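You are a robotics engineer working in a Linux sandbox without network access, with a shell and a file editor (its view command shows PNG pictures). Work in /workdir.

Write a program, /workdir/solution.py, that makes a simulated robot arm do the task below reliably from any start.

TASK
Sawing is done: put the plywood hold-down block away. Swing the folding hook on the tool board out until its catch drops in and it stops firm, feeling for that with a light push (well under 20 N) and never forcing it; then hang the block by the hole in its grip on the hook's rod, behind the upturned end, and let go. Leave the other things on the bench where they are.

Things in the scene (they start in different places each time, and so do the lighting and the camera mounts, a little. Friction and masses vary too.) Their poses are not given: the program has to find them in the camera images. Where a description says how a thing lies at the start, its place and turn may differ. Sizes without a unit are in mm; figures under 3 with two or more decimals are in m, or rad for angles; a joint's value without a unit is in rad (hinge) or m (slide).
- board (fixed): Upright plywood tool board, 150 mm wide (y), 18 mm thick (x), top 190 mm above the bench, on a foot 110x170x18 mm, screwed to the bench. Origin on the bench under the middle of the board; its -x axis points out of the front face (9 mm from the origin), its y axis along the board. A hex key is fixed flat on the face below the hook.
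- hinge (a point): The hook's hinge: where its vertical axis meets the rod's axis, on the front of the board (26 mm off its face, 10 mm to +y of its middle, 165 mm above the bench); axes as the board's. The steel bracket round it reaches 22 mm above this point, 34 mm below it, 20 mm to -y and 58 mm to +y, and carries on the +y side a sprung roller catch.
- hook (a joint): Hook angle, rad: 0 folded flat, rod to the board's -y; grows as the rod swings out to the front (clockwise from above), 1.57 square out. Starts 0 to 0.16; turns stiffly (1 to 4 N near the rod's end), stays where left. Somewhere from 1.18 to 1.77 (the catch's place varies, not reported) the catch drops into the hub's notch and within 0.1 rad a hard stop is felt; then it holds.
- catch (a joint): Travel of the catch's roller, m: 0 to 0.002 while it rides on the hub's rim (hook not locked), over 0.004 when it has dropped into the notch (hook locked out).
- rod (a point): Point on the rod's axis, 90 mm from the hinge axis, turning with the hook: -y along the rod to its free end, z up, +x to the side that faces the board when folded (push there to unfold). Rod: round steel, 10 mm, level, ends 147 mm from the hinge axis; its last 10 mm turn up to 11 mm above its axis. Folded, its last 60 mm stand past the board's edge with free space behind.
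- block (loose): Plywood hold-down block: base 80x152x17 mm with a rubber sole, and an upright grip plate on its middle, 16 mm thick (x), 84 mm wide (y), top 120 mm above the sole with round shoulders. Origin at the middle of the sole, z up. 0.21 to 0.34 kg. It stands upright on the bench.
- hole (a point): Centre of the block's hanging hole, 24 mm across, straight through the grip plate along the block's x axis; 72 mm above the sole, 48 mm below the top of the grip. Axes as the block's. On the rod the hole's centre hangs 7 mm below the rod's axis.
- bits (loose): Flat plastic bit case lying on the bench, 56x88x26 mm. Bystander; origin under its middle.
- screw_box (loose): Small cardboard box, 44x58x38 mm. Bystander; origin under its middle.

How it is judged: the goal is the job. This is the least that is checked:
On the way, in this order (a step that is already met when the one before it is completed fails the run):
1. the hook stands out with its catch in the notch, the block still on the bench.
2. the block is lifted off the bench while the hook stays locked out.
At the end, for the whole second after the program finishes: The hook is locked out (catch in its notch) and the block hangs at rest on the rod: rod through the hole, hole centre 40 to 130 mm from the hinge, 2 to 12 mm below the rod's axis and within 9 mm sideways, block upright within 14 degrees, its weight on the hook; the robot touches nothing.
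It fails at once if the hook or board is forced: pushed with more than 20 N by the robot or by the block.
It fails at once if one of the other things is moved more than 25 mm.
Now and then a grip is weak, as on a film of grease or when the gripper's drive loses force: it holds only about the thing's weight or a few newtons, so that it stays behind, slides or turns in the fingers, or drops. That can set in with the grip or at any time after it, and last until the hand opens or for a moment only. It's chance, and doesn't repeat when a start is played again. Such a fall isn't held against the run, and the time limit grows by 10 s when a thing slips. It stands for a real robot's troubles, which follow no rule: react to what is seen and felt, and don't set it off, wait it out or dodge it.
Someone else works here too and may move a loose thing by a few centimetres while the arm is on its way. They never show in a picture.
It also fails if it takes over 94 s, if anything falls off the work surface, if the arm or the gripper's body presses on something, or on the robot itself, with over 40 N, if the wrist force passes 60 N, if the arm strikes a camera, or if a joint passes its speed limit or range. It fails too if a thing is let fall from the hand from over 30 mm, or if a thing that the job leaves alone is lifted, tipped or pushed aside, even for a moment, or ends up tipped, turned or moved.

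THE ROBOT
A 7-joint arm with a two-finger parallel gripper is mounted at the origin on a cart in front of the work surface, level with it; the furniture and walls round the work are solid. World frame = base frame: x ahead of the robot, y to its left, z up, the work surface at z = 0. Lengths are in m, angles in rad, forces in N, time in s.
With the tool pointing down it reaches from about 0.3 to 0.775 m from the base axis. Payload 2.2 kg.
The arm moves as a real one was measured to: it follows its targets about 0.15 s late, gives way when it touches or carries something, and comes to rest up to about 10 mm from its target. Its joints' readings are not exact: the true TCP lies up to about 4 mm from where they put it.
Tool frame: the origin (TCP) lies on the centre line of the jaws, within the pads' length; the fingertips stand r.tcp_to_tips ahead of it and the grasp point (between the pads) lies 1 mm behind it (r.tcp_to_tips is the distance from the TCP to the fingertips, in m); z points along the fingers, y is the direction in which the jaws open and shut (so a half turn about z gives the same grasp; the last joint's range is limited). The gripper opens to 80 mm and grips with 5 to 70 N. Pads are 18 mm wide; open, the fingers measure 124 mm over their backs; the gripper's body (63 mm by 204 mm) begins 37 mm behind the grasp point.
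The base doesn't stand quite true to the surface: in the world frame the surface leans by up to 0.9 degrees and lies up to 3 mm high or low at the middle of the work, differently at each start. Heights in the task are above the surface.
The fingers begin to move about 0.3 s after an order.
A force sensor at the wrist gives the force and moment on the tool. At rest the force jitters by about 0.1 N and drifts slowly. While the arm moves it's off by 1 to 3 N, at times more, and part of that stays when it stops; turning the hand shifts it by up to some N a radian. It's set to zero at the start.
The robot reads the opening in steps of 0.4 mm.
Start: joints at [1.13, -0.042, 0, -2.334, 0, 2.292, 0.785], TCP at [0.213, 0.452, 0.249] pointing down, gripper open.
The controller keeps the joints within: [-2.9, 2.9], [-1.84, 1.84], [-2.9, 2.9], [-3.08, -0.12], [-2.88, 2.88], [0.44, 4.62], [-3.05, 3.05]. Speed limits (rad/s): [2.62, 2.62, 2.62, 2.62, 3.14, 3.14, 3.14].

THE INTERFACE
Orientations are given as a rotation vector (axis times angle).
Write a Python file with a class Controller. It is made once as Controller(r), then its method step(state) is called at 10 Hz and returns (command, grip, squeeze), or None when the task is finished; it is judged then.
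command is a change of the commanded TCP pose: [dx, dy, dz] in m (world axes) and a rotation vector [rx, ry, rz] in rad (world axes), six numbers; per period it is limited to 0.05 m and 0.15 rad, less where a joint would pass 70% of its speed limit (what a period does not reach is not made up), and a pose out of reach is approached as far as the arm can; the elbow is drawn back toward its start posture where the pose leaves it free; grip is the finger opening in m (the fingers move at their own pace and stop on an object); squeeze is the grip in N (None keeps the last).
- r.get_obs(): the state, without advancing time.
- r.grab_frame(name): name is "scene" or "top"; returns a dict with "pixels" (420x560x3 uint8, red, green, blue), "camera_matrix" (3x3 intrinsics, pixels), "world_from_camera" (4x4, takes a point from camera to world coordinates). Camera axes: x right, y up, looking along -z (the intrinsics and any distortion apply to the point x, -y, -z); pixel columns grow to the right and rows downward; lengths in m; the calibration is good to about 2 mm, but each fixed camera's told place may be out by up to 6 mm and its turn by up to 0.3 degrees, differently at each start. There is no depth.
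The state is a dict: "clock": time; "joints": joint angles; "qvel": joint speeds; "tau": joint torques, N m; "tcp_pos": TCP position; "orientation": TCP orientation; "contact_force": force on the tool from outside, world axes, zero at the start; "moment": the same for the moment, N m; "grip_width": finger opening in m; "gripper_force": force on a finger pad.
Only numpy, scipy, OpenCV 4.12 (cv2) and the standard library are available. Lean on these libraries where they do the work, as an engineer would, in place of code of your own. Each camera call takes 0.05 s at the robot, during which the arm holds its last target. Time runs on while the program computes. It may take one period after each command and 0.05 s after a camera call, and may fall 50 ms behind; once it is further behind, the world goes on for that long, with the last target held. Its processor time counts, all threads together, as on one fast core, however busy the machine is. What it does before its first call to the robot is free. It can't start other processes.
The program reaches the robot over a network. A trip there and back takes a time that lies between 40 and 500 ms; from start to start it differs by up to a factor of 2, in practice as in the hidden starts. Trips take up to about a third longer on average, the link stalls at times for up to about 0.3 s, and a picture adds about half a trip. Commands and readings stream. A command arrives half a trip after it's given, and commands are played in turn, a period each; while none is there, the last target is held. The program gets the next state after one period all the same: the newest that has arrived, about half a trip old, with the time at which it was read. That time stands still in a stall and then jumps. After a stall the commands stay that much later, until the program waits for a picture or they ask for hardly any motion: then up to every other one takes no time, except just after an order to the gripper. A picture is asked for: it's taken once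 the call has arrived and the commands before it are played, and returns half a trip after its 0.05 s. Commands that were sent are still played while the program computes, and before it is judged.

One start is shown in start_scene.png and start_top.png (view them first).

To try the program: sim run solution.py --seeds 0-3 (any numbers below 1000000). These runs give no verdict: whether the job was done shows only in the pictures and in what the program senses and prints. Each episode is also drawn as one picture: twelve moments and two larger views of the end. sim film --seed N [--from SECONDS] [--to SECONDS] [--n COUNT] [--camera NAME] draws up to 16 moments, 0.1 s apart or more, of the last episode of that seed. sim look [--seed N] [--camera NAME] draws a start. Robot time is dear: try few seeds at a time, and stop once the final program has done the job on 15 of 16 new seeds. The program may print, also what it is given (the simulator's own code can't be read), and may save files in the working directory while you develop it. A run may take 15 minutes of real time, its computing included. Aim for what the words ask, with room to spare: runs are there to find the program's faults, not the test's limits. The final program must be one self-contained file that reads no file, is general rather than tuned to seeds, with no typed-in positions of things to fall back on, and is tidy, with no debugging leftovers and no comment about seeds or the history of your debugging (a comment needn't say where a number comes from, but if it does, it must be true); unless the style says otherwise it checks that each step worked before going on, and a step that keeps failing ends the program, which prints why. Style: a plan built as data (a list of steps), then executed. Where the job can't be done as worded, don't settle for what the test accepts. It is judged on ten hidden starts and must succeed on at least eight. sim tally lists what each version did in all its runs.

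View /workdir/start_scene.png

View /workdir/start_top.png

```bash
cd /workdir; ls -la; sim --help; sim run --help; sim look --help; sim film --help; nproc; python3 -V
```

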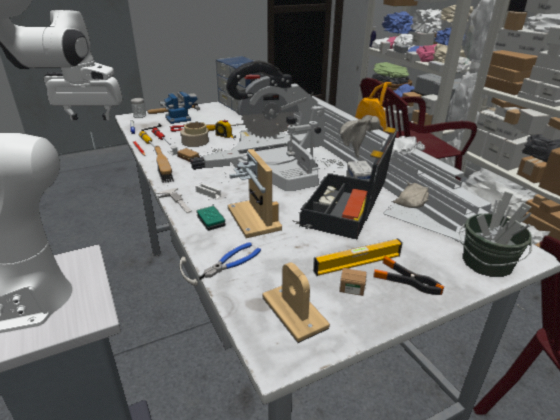

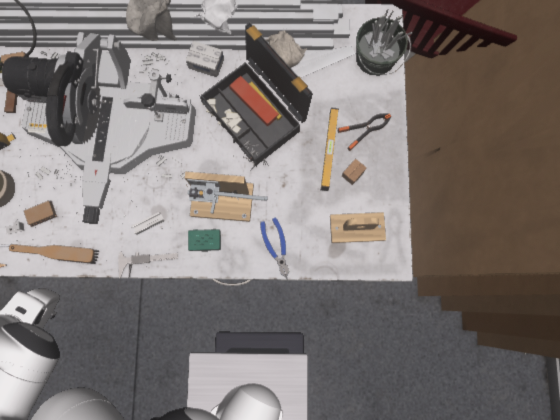

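```text
total 648
drwxr-xr-x  3 agent agent   4096 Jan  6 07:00 .
drwxr-xr-x 23 root  root    4096 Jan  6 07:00 ..
drwxr-xr-x  2 agent agent   4096 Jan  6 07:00 pics
-rw-r--r--  1 agent agent 360545 Jan  1  1970 start_scene.png
-rw-r--r--  1 agent agent 284819 Jan  1  1970 start_top.png
usage: sim [-h] {run,look,film,tally} ...

positional arguments:
  {run,look,film,tally}

options:
  -h, --help            show this help message and exit
usage: sim run [-h] [--seeds SEEDS] [--film] program

positional arguments:
  program

options:
  -h, --help     show this help message and exit
  --seeds SEEDS
  --film
usage: sim look [-h] [--seed SEED] [--camera CAMERA]

options:
  -h, --help       show this help message and exit
  --seed SEED
  --camera CAMERA
usage: sim film [-h] [--seed SEED] [--from START] [--to STOP] [--n N]
                [--camera CAMERA]

options:
  -h, --help       show this help message and exit
  --seed SEED
  --from START
  --to STOP
  --n N
  --camera CAMERA
4
Python 3.13.15
```

```bash
cd /workdir; mkdir -p dev; cat > dev/grab.py <<'E'
import numpy as np, pickle, os, glob
class Controller:
    def __init__(s,r):
        s.r=r
        print([a for a in dir(r) if not a.startswith('_')], r.tcp_to_tips)
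    def step(s,st):
        print(st)
        d={n:s.r.grab_frame(n) for n in ('scene','top')}
        d['state']=st
        k=len(glob.glob('/workdir/dev/f_*.pkl'))
        pickle.dump(d,open(f'/workdir/dev/f_{k}.pkl','wb'))
        for n in ('scene','top'): print(d[n].keys(), d[n]['camera_matrix'], d[n]['world_from_camera'])
        return None
E
sim run dev/grab.py --seeds 0-1; ls dev pics; sim look --seed 2; sim look --seed 2 --camera foo; sim tally
```

```text
seed 0: ran (1.72 s)
  peaks (forces smoothed over 0.04 s; joint_speed as a share of its limit): {'wrist_N': 0.03, 'joint_speed': 0.0}
  printed:
    ['Unreachable', 'get_obs', 'grab_frame', 'tcp_to_tips'] 0.008
    {'clock': 0.0, 'joints': array([ 1.12989094e+00, -4.26144533e-02,  1.17154571e-04, -2.33726734e+00,
           -3.33968513e-07,  2.29222592e+00,  7.85416871e-01]), 'qvel': array([-0.00324425, -0.00111824, -0.00252397, -0.00043544,  0.00145949,
            0.00468596,  0.000479  ]), 'tau': array([ -0.10473436, -27.15084888,  -0.14398201,  21.26863878,
             0.47146235,   2.44722128,   0.04112927]), 'tcp_pos': array([0.21281599, 0.45112499, 0.24831332]), 'orientation': array([ 2.65226051,  1.68134392, -0.00321403]), 'contact_force': array([0., 0., 0.]), 'moment': array([-0.00160423, -0.00103768, -0.00241302]), 'gripper_force': 0.0, 'grip_width': 0.080514}
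    dict_keys(['pixels', 'camera_matrix', 'world_from_camera']) [[424.74916454   0.         278.79553167]
     [  0.         424.74916454 209.77436335]
     [  0.           0.           1.        ]] [[ 0.8847765   0.26260002 -0.38498283  0.13930577]
     [-0.46489575  0.44013681 -0.76821321 -0.89231865]
     [-0.03228769  0.85867387  0.51150434  0.6435978 ]
     [ 0.          0.          0.          1.        ]]
    dict_keys(['pixels', 'camera_matrix', 'world_from_camera']) [[502.20357527   0.         282.59928363]
     [  0.         502.20357527 204.73977297]
     [  0.           0.           1.        ]] [[-0.00463315  0.97972311 -0.2003027   0.2945539 ]
     [-0.99996252 -0.00600428 -0.00623836 -0.08850247]
     [-0.00731454  0.20026628  0.9797142   1.40969811]
     [ 0.          0.          0.          1.        ]]
seed 1: ran (1.72 s)
  peaks (forces smoothed over 0.04 s; joint_speed as a share of its limit): {'wrist_N': 0.02, 'joint_speed': 0.0}
  printed:
    ['Unreachable', 'get_obs', 'grab_frame', 'tcp_to_tips'] 0.008
    {'clock': 0.0, 'joints': array([ 1.12990185e+00, -4.25977826e-02,  1.02055845e-04, -2.33727045e+00,
            3.15079206e-06,  2.29225233e+00,  7.85395390e-01]), 'qvel': array([-2.78069418e-03,  2.66325449e-05,  3.53385829e-03,  2.08506345e-03,
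            1.75180971e-03,  3.14667999e-03,  1.58423652e-03]), 'tau': array([ -0.30942894, -26.84424372,  -0.35086811,  21.41646014,
             0.48317859,   2.47209836,   0.04073027]), 'tcp_pos': array([0.21281875, 0.45112691, 0.24830598]), 'orientation': array([ 2.65225324,  1.68136722, -0.00320802]), 'contact_force': array([0., 0., 0.]), 'moment': array([ 0.00238119, -0.00544806,  0.00161186]), 'gripper_force': 0.0, 'grip_width': 0.080514}
    dict_keys(['pixels', 'camera_matrix', 'world_from_camera']) [[424.74916454   0.         278.79553167]
     [  0.         424.74916454 209.77436335]
     [  0.           0.           1.        ]] [[ 0.88409347  0.25431943 -0.39204639  0.16341798]
     [-0.46712751  0.45750228 -0.75662643 -0.86799723]
     [-0.01306269  0.85206414  0.52327438  0.65543845]
     [ 0.          0.          0.          1.        ]]
    dict_keys(['pixels', 'camera_matrix', 'world_from_camera']) [[502.20357527   0.         282.59928363]
     [  0.         502.20357527 204.73977297]
     [  0.           0.           1.        ]] [[-0.018972    0.98623517 -0.16425669  0.31139981]
     [-0.99981007 -0.01798117  0.00751709 -0.08627116]
     [ 0.00446009  0.16436811  0.98638899  1.40527238]
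     [ 0.          0.          0.          1.        ]]
2 run
dev:
f_0.pkl
f_1.pkl
grab.py

pics:
picture: /workdir/pics/look_1.png
version 1, dev/grab.py: 2 runs, on seeds 0-1; peak wrist force 0 N, highest fall 0 mm, largest shift of a thing to be left alone 0 mm
The program as it stands hasn't run.
refused: cameras: scene, top
```

View /workdir/pics/look_1.png

```bash
cd /workdir; cat > dev/crop.py <<'E'
import pickle,cv2,numpy as np
rows=[]
for k in (0,1):
    d=pickle.load(open(f'dev/f_{k}.pkl','rb'))
    a=d['scene']['pixels'][130:350,170:400]; b=d['top']['pixels'][110:330,170:400]
    rows.append(np.hstack([cv2.resize(x,None,fx=4,fy=4,interpolation=cv2.INTER_CUBIC) for x in (a,b)]))
cv2.imwrite('dev/c.png',np.vstack(rows)[...,::-1])
E
python3 dev/crop.py; python3 -c "
import cv2;print(cv2.imread('/workdir/pics/look_1.png').shape)"
```

View /workdir/dev/c.png

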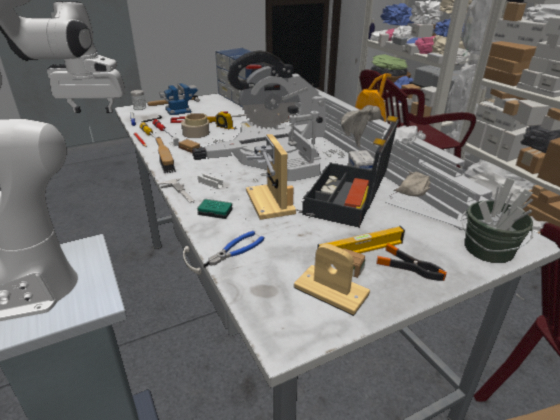

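```text
(420, 560, 3)
```

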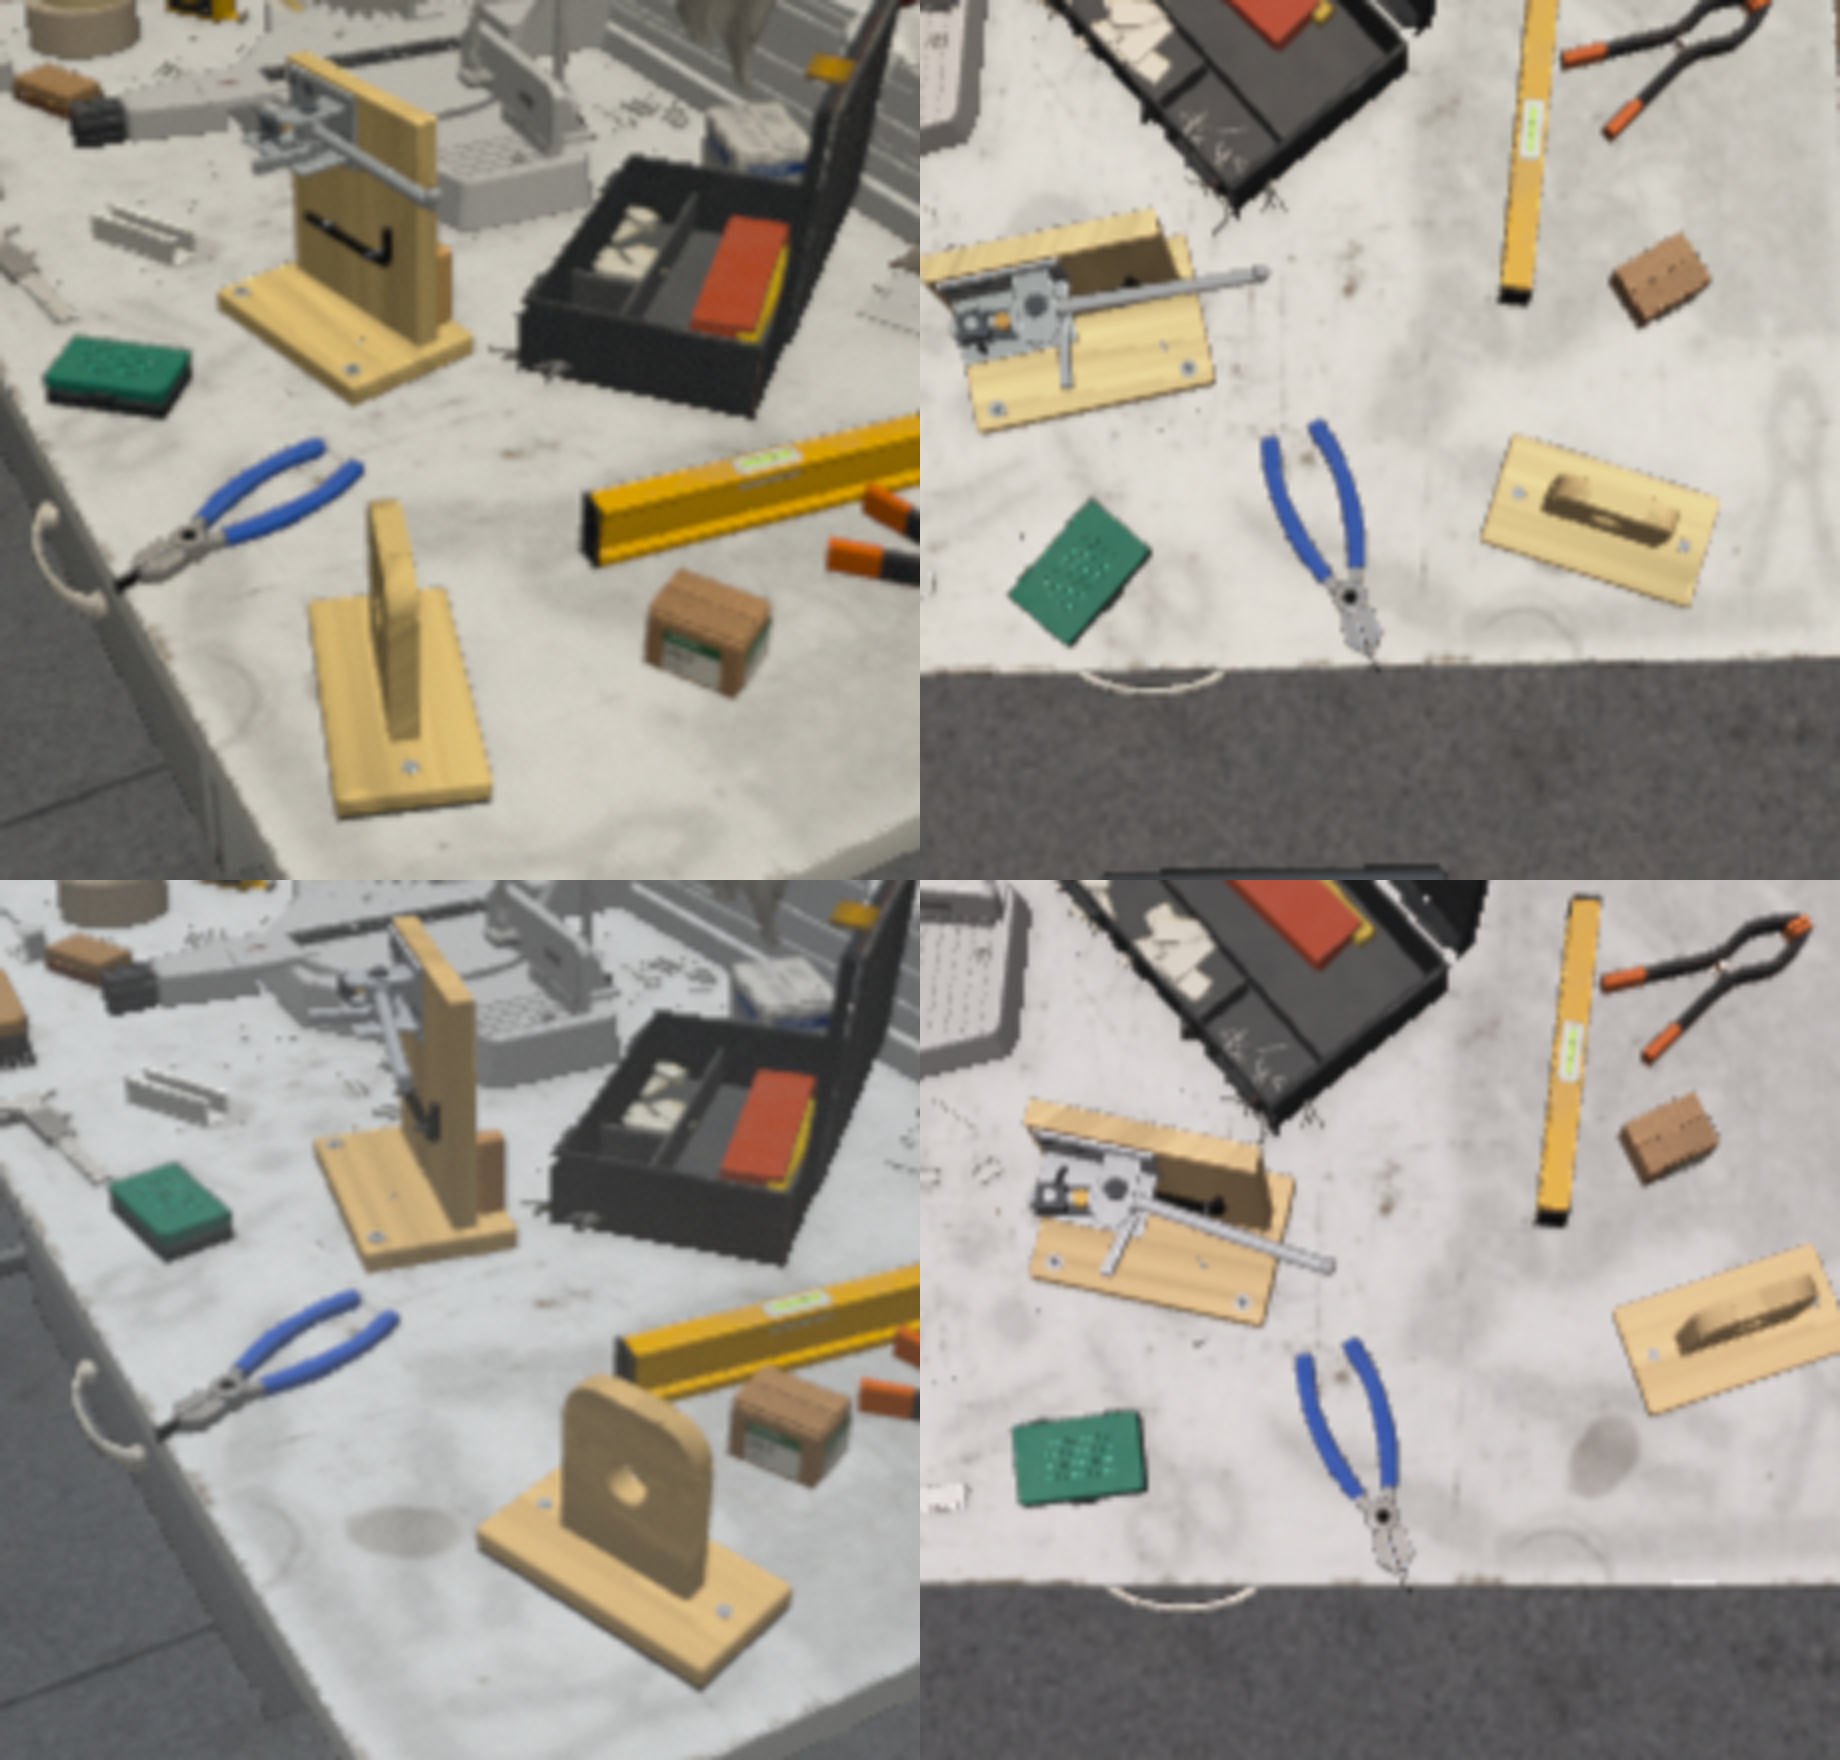

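```bash
cd /workdir; cat > dev/grab.py <<'E'
import numpy as np, pickle, os, glob
class Controller:
    def __init__(s,r):
        s.r=r; s.i=0; s.log=[]
        s.k=len(glob.glob('/workdir/dev/f_*.pkl'))
        z=np.zeros(6); e=np.eye(6)
        s.seq=[]
        if s.k in (2,3):
            s.seq=[z]*3+[0.02*e[0]-0.02*e[1]]*10+[z]*15+[-0.001*e[1]]*20+[z]*10+[0.001*e[1]]*20+[z]*10+[0.001*e[2]]*15+[z]*10+[-0.001*e[2]]*15+[z]*10+[0.1*e[5]]*10+[z]*10
    def step(s,st):
        if s.i==0:
            s.d={n:s.r.grab_frame(n) for n in ('scene','top')}
        if s.i>=len(s.seq):
            s.d['log']=s.log
            pickle.dump(s.d,open(f'/workdir/dev/f_{s.k}.pkl','wb'))
            return None
        c=s.seq[s.i]; s.i+=1
        s.log.append((st,c))
        return c,0.08 if s.i<20 else 0.0,20
E
for i in 2 3 4 5 6 7 8 9; do sim run dev/grab.py --seeds $i | head -1; done
cat > dev/p.py <<'E'
import pickle,numpy as np
np.set_printoptions(precision=1,suppress=True,linewidth=150)
from scipy.spatial.transform import Rotation as R
d=pickle.load(open('dev/f_2.pkl','rb'))
p0=d['log'][0][0]['tcp_pos']; c=np.zeros(6);R0=R.from_rotvec(d['log'][0][0]['orientation'])
for i,(s,u) in enumerate(d['log']):
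    c+=u
    if i<35 or i%3==0: print(i,round(s['clock'],2),c[:3]*1e3,(s['tcp_pos']-p0)*1e3,(R.from_rotvec(s['orientation'])*R0.inv()).as_rotvec()*57.3,s['contact_force'],round(s['grip_width'],4),round(s['gripper_force'],1))
E
python3 dev/p.py; python3 -c "import matplotlib"
cat > dev/crop.py <<'E'
import pickle,cv2,numpy as np
rows=[]
for k in range(2,10):
    d=pickle.load(open(f'dev/f_{k}.pkl','rb'))
    a=d['scene']['pixels'][130:350,170:400]; b=d['top']['pixels'][110:330,170:400]
    rows.append(np.hstack([cv2.resize(x,None,fx=2,fy=2,interpolation=cv2.INTER_CUBIC) for x in (a,b)]))
cv2.imwrite('dev/c.png',np.hstack([np.vstack(rows[:4]),np.vstack(rows[4:])])[...,::-1])
E
python3 dev/crop.py
```

View /workdir/dev/c.png

```text
seed 2: ran (17.76 s)
seed 3: ran (17.7 s)
seed 4: ran (1.87 s)
seed 5: ran (1.82 s)
seed 6: ran (1.75 s)
seed 7: ran (1.66 s)
seed 8: ran (1.8 s)
seed 9: ran (1.75 s)
0 0.0 [0. 0. 0.] [0. 0. 0.] [0. 0. 0.] [0. 0. 0.] 0.0805 0.0
1 0.57 [0. 0. 0.] [ 0. -0. -0.] [-0.  0. -0.] [-0.  -0.3  0. ] 0.0805 0.0
2 0.63 [0. 0. 0.] [ 0. -0.  0.] [ 0.  0. -0.] [-0.   0.2  0. ] 0.0805 0.0
3 0.77 [ 20. -20.   0.] [ 0. -0. -0.] [-0.  0. -0.] [-0.1 -0.2 -0.2] 0.0805 0.0
4 0.86 [ 40. -40.   0.] [ 0. -0.  0.] [-0.  0. -0.] [ 0.2 -0.1 -0.2] 0.0805 0.0
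5 0.96 [ 60. -60.   0.] [ 0. -0. -0.] [-0.  0. -0.] [-0.  -0.1  0.2] 0.0801 0.0
6 1.05 [ 80. -80.   0.] [ 4.1 -3.  -0.9] [-0.1  0.1 -0.4] [-2.4  1.3  0.7] 0.0801 0.0
7 1.16 [ 100. -100.    0.] [ 24.8 -18.7  -4.2] [-0.5  0.4 -1. ] [-2.1  0.2  0.4] 0.0801 0.0
8 1.27 [ 120. -120.    0.] [ 53.3 -42.9  -5.7] [-0.6  0.7 -1.6] [-1.5 -1.5  0. ] 0.0801 0.0
9 1.37 [ 140. -140.    0.] [ 76.  -65.3  -5. ] [-0.6  0.9 -1.8] [-0.  -1.3 -2.3] 0.0801 0.0
10 1.47 [ 160. -160.    0.] [ 94.5 -85.9  -3.7] [-0.4  0.9 -1.8] [ 1.4 -0.2 -1.6] 0.0801 0.0
11 1.57 [ 180. -180.    0.] [ 111.2 -105.    -2.7] [-0.3  0.9 -1.8] [-1.   1.1 -0.1] 0.0801 0.0
12 1.67 [ 200. -200.    0.] [ 129.3 -124.6   -2.4] [-0.3  0.9 -1.8] [-1.4  0.8 -0.9] 0.0801 0.0
13 1.75 [ 200. -200.    0.] [ 145.2 -142.2   -2.5] [-0.2  0.9 -1.8] [-0.  -0.9 -0.6] 0.0801 0.0
14 1.87 [ 200. -200.    0.] [ 166.4 -168.1   -2.5] [-0.1  1.  -1.8] [ 0.4 -0.7 -0.3] 0.0801 0.0
15 1.96 [ 200. -200.    0.] [ 182.5 -187.7   -0.8] [ 0.2  0.8 -1.8] [-1.1 -0.3  0.3] 0.0801 0.0
16 2.07 [ 200. -200.    0.] [ 196.7 -205.     1.7] [ 0.5  0.6 -1.7] [ 2.6 -3.2 -0.5] 0.0801 0.0
17 2.16 [ 200. -200.    0.] [ 198.4 -207.     2.2] [ 0.5  0.5 -1.5] [ 0.5 -1.1  0.1] 0.0801 0.0
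18 2.25 [ 200. -200.    0.] [ 196.1 -203.4    1.8] [ 0.4  0.5 -1. ] [-0.9 -0.4  0.1] 0.0801 0.0
19 2.33 [ 200. -200.    0.] [ 194.4 -200.7    1.3] [ 0.3  0.6 -0.6] [-0.3  0.7 -0.1] 0.0801 0.0
20 2.46 [ 200. -200.    0.] [ 194.  -200.2    0.8] [ 0.3  0.6 -0.5] [-0.1 -0.2 -0.2] 0.0801 0.0
21 2.57 [ 200. -200.    0.] [ 194.7 -201.2    0.9] [ 0.2  0.6 -0.6] [ 0.2 -0.5  0.3] 0.0801 0.0
22 2.66 [ 200. -200.    0.] [ 195.  -201.6    1. ] [ 0.2  0.5 -0.7] [-0.1 -0.  -0.4] 0.0801 0.0
23 2.75 [ 200. -200.    0.] [ 195.  -201.6    1.1] [ 0.2  0.5 -0.7] [ 0.2  0.1 -0.2] 0.0801 0.0
24 2.87 [ 200. -200.    0.] [ 194.9 -201.4    1.2] [ 0.1  0.5 -0.6] [-0.3 -0.1  0.2] 0.076 0.0
25 2.97 [ 200. -200.    0.] [ 194.9 -201.5    1.3] [ 0.1  0.4 -0.6] [-0.2 -0.2  0.2] 0.0669 0.0
26 3.07 [ 200. -200.    0.] [ 195.  -201.6    1.3] [ 0.1  0.4 -0.6] [ 0.2 -0.  -0.1] 0.0567 0.0
27 3.15 [ 200. -200.    0.] [ 195.  -201.6    1.3] [ 0.   0.4 -0.6] [ 0.4 -0.1  0.1] 0.0484 0.0
28 3.27 [ 200. -201.    0.] [ 195.1 -201.7    1.2] [-0.   0.4 -0.6] [-0.1 -0.2  0.1] 0.0367 0.0
29 3.37 [ 200. -202.    0.] [ 195.1 -201.8    1.3] [-0.   0.3 -0.6] [ 0.1 -0.   0.1] 0.0268 0.0
30 3.46 [ 200. -203.    0.] [ 195.2 -201.8    1.2] [-0.1  0.3 -0.6] [ 0.2 -0.3 -0. ] 0.0178 0.0
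31 3.56 [ 200. -204.    0.] [ 195.3 -202.     1.3] [-0.1  0.3 -0.7] [ 0.1 -0.2 -0.2] 0.0076 0.0
32 3.67 [ 200. -205.    0.] [ 195.7 -202.6    1.3] [-0.1  0.3 -0.7] [ 0.1 -0.5  0.4] 0.0008 0.0
33 3.77 [ 200. -206.    0.] [ 196.2 -203.5    1.3] [-0.1  0.3 -0.8] [-0.5  0.2  0.1] 0.0004 0.0
34 3.84 [ 200. -207.    0.] [ 196.6 -204.1    1.4] [-0.1  0.3 -0.8] [-0.3  0.1  0.5] 0.0004 0.0
36 4.07 [ 200. -209.    0.] [ 197.6 -205.9    1.4] [-0.2  0.2 -0.8] [ 0.5 -0.3 -0.3] 0.0004 0.0
39 4.37 [ 200. -212.    0.] [ 198.9 -208.2    1.4] [-0.3  0.2 -0.8] [-0.2 -0.1 -0. ] 0.0004 0.0
42 4.67 [ 200. -215.    0.] [ 199.5 -211.     0.5] [-0.4  0.3 -0.8] [0.2 0.  0.4] 0.0004 0.0
45 4.96 [ 200. -218.    0.] [ 200.2 -213.6   -0.2] [-0.5  0.3 -0.8] [-0.3 -0.1 -0.4] 0.0004 0.0
48 5.23 [ 200. -220.    0.] [ 200.6 -215.6   -0.8] [-0.5  0.4 -0.8] [ 0.1  0.1 -0.1] 0.0004 0.0
51 5.53 [ 200. -220.    0.] [ 201.3 -218.4   -1.6] [-0.6  0.5 -0.8] [-0.5  0.1  0.3] 0.0004 0.0
54 5.87 [ 200. -220.    0.] [ 201.4 -219.    -1.8] [-0.7  0.4 -0.7] [-0.2 -0.2  0.1] 0.0004 0.0
57 6.17 [ 200. -220.    0.] [ 201.5 -219.1   -1.7] [-0.7  0.4 -0.7] [-0.  -0.1  0.1] 0.0004 0.0
60 6.45 [ 200. -217.    0.] [ 201.5 -219.2   -1.7] [-0.8  0.4 -0.7] [-0.1 -0.1  0.3] 0.0004 0.0
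63 6.77 [ 200. -214.    0.] [ 200.9 -218.1   -1.7] [-0.8  0.4 -0.5] [ 0.6  0.2 -0.2] 0.0004 0.0
66 7.06 [ 200. -211.    0.] [ 199.7 -216.    -1.6] [-0.8  0.3 -0.2] [0.2 0.  0.2] 0.0004 0.0
69 7.36 [ 200. -208.    0.] [ 198.6 -214.    -1.6] [-0.9  0.3  0. ] [-0.2  0.1  0.2] 0.0004 0.0
72 7.67 [ 200. -205.    0.] [ 197.7 -211.8   -1.2] [-0.9  0.2  0.3] [ 0.1 -0.   0.1] 0.0004 0.0
75 7.93 [ 200. -202.    0.] [ 197.2 -209.6   -0.5] [-0.8  0.2  0.6] [-0.3 -0.4  0. ] 0.0004 0.0
78 8.23 [ 200. -200.    0.] [ 196.7 -207.1    0.4] [-0.7  0.1  0.8] [-0.  -0.1  0.2] 0.0004 0.0
81 8.55 [ 200. -200.    0.] [ 196.1 -204.4    1.2] [-0.6 -0.   1. ] [ 0.3  0.  -0.2] 0.0004 0.0
84 8.85 [ 200. -200.    0.] [ 196.1 -204.     1.2] [-0.6 -0.   1. ] [ 0.  -0.1 -0.1] 0.0004 0.0
87 9.17 [ 200. -200.    0.] [ 196.2 -204.     1.2] [-0.6 -0.   1. ] [ 0.  -0.1  0. ] 0.0004 0.0
90 9.47 [ 200. -200.    3.] [ 196.2 -204.     1.2] [-0.6 -0.   1. ] [ 0.  -0.1 -0. ] 0.0004 0.0
93 9.76 [ 200. -200.    6.] [ 196.9 -203.6    2.1] [-0.6 -0.1  1. ] [-0.2 -0.5 -0.1] 0.0004 0.0
96 10.03 [ 200. -200.    9.] [ 198.3 -202.7    3.8] [-0.5 -0.3  1. ] [-0.2  0.2  0.4] 0.0004 0.0
99 10.36 [ 200. -200.   12.] [ 199.9 -201.8    5.8] [-0.3 -0.5  1. ] [ 0.2 -0.4  0.1] 0.0004 0.0
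102 10.67 [ 200. -200.   15.] [ 201.4 -200.9    7.7] [-0.2 -0.8  1. ] [ 0.2  0.  -0.5] 0.0004 0.0
105 10.97 [ 200. -200.   15.] [ 202.9 -200.     9.5] [-0.1 -1.   0.9] [-0.2  0.2 -0.1] 0.0004 0.0
108 11.26 [ 200. -200.   15.] [ 203.5 -199.7   10.5] [-0.1 -1.   0.9] [ 0.1 -0.1  0.1] 0.0004 0.0
111 11.56 [ 200. -200.   15.] [ 203.4 -199.7   10.5] [-0.1 -1.   0.9] [ 0.  -0.   0.1] 0.0004 0.0
114 11.87 [ 200. -200.   13.] [ 203.4 -199.7   10.5] [-0.1 -1.   0.9] [0.3 0.1 0. ] 0.0004 0.0
117 12.14 [ 200. -200.   10.] [ 203.4 -199.7   10.5] [-0.1 -1.   0.9] [ 0.  -0.1 -0. ] 0.0004 0.0
120 12.47 [ 200. -200.    7.] [ 203.4 -199.7   10.4] [-0.1 -1.   0.9] [ 0.  -0.5  0. ] 0.0004 0.0
123 12.77 [ 200. -200.    4.] [ 202.  -200.5    8.7] [-0.2 -0.8  0.9] [0.2 0.  0.3] 0.0004 0.0
126 13.07 [ 200. -200.    1.] [ 200.6 -201.4    6.8] [-0.3 -0.6  0.9] [ 0.1 -0.1 -0.3] 0.0004 0.0
129 13.36 [ 200. -200.    0.] [ 199.7 -201.8    4.2] [-0.5 -0.3  0.9] [ 0.1 -0.1  0. ] 0.0004 0.0
132 13.66 [ 200. -200.    0.] [ 199.2 -202.1    1.7] [-0.6 -0.1  0.9] [0.2 0.1 0.1] 0.0004 0.0
135 13.97 [ 200. -200.    0.] [ 199.2 -202.1    1.6] [-0.6 -0.1  0.9] [ 0.2 -0.   0.4] 0.0004 0.0
138 14.27 [ 200. -200.    0.] [ 199.2 -202.1    1.6] [-0.6 -0.1  0.9] [-0.   0.2  0.1] 0.0004 0.0
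141 14.53 [ 200. -200.    0.] [ 199.2 -202.1    1.6] [-0.6 -0.1  0.9] [ 0.1  0.1 -0.2] 0.0004 0.0
144 14.87 [ 200. -200.    0.] [ 198.9 -201.6    1.6] [-0.6  0.  12.1] [ 0.3 -0.  -0.4] 0.0004 0.0
147 15.17 [ 200. -200.    0.] [ 198.9 -201.6    1.6] [-0.6  0.2 28.9] [-0.5  0.9 -0.3] 0.0004 0.0
150 15.47 [ 200. -200.    0.] [ 198.9 -201.6    1.6] [-0.6  0.3 46. ] [-0.4  0.1  0.5] 0.0004 0.0
153 15.75 [ 200. -200.    0.] [ 199.  -201.8    1.6] [-0.6  0.4 55.6] [-0.2  0.7  0.3] 0.0004 0.0
156 16.06 [ 200. -200.    0.] [ 199.  -201.8    1.6] [-0.6  0.4 56.5] [-0.1  0.7  0.3] 0.0004 0.0
Traceback (most recent call last):
  File "<string>", line 1, in <module>
    import matplotlib
ModuleNotFoundError: No module named 'matplotlib'
```

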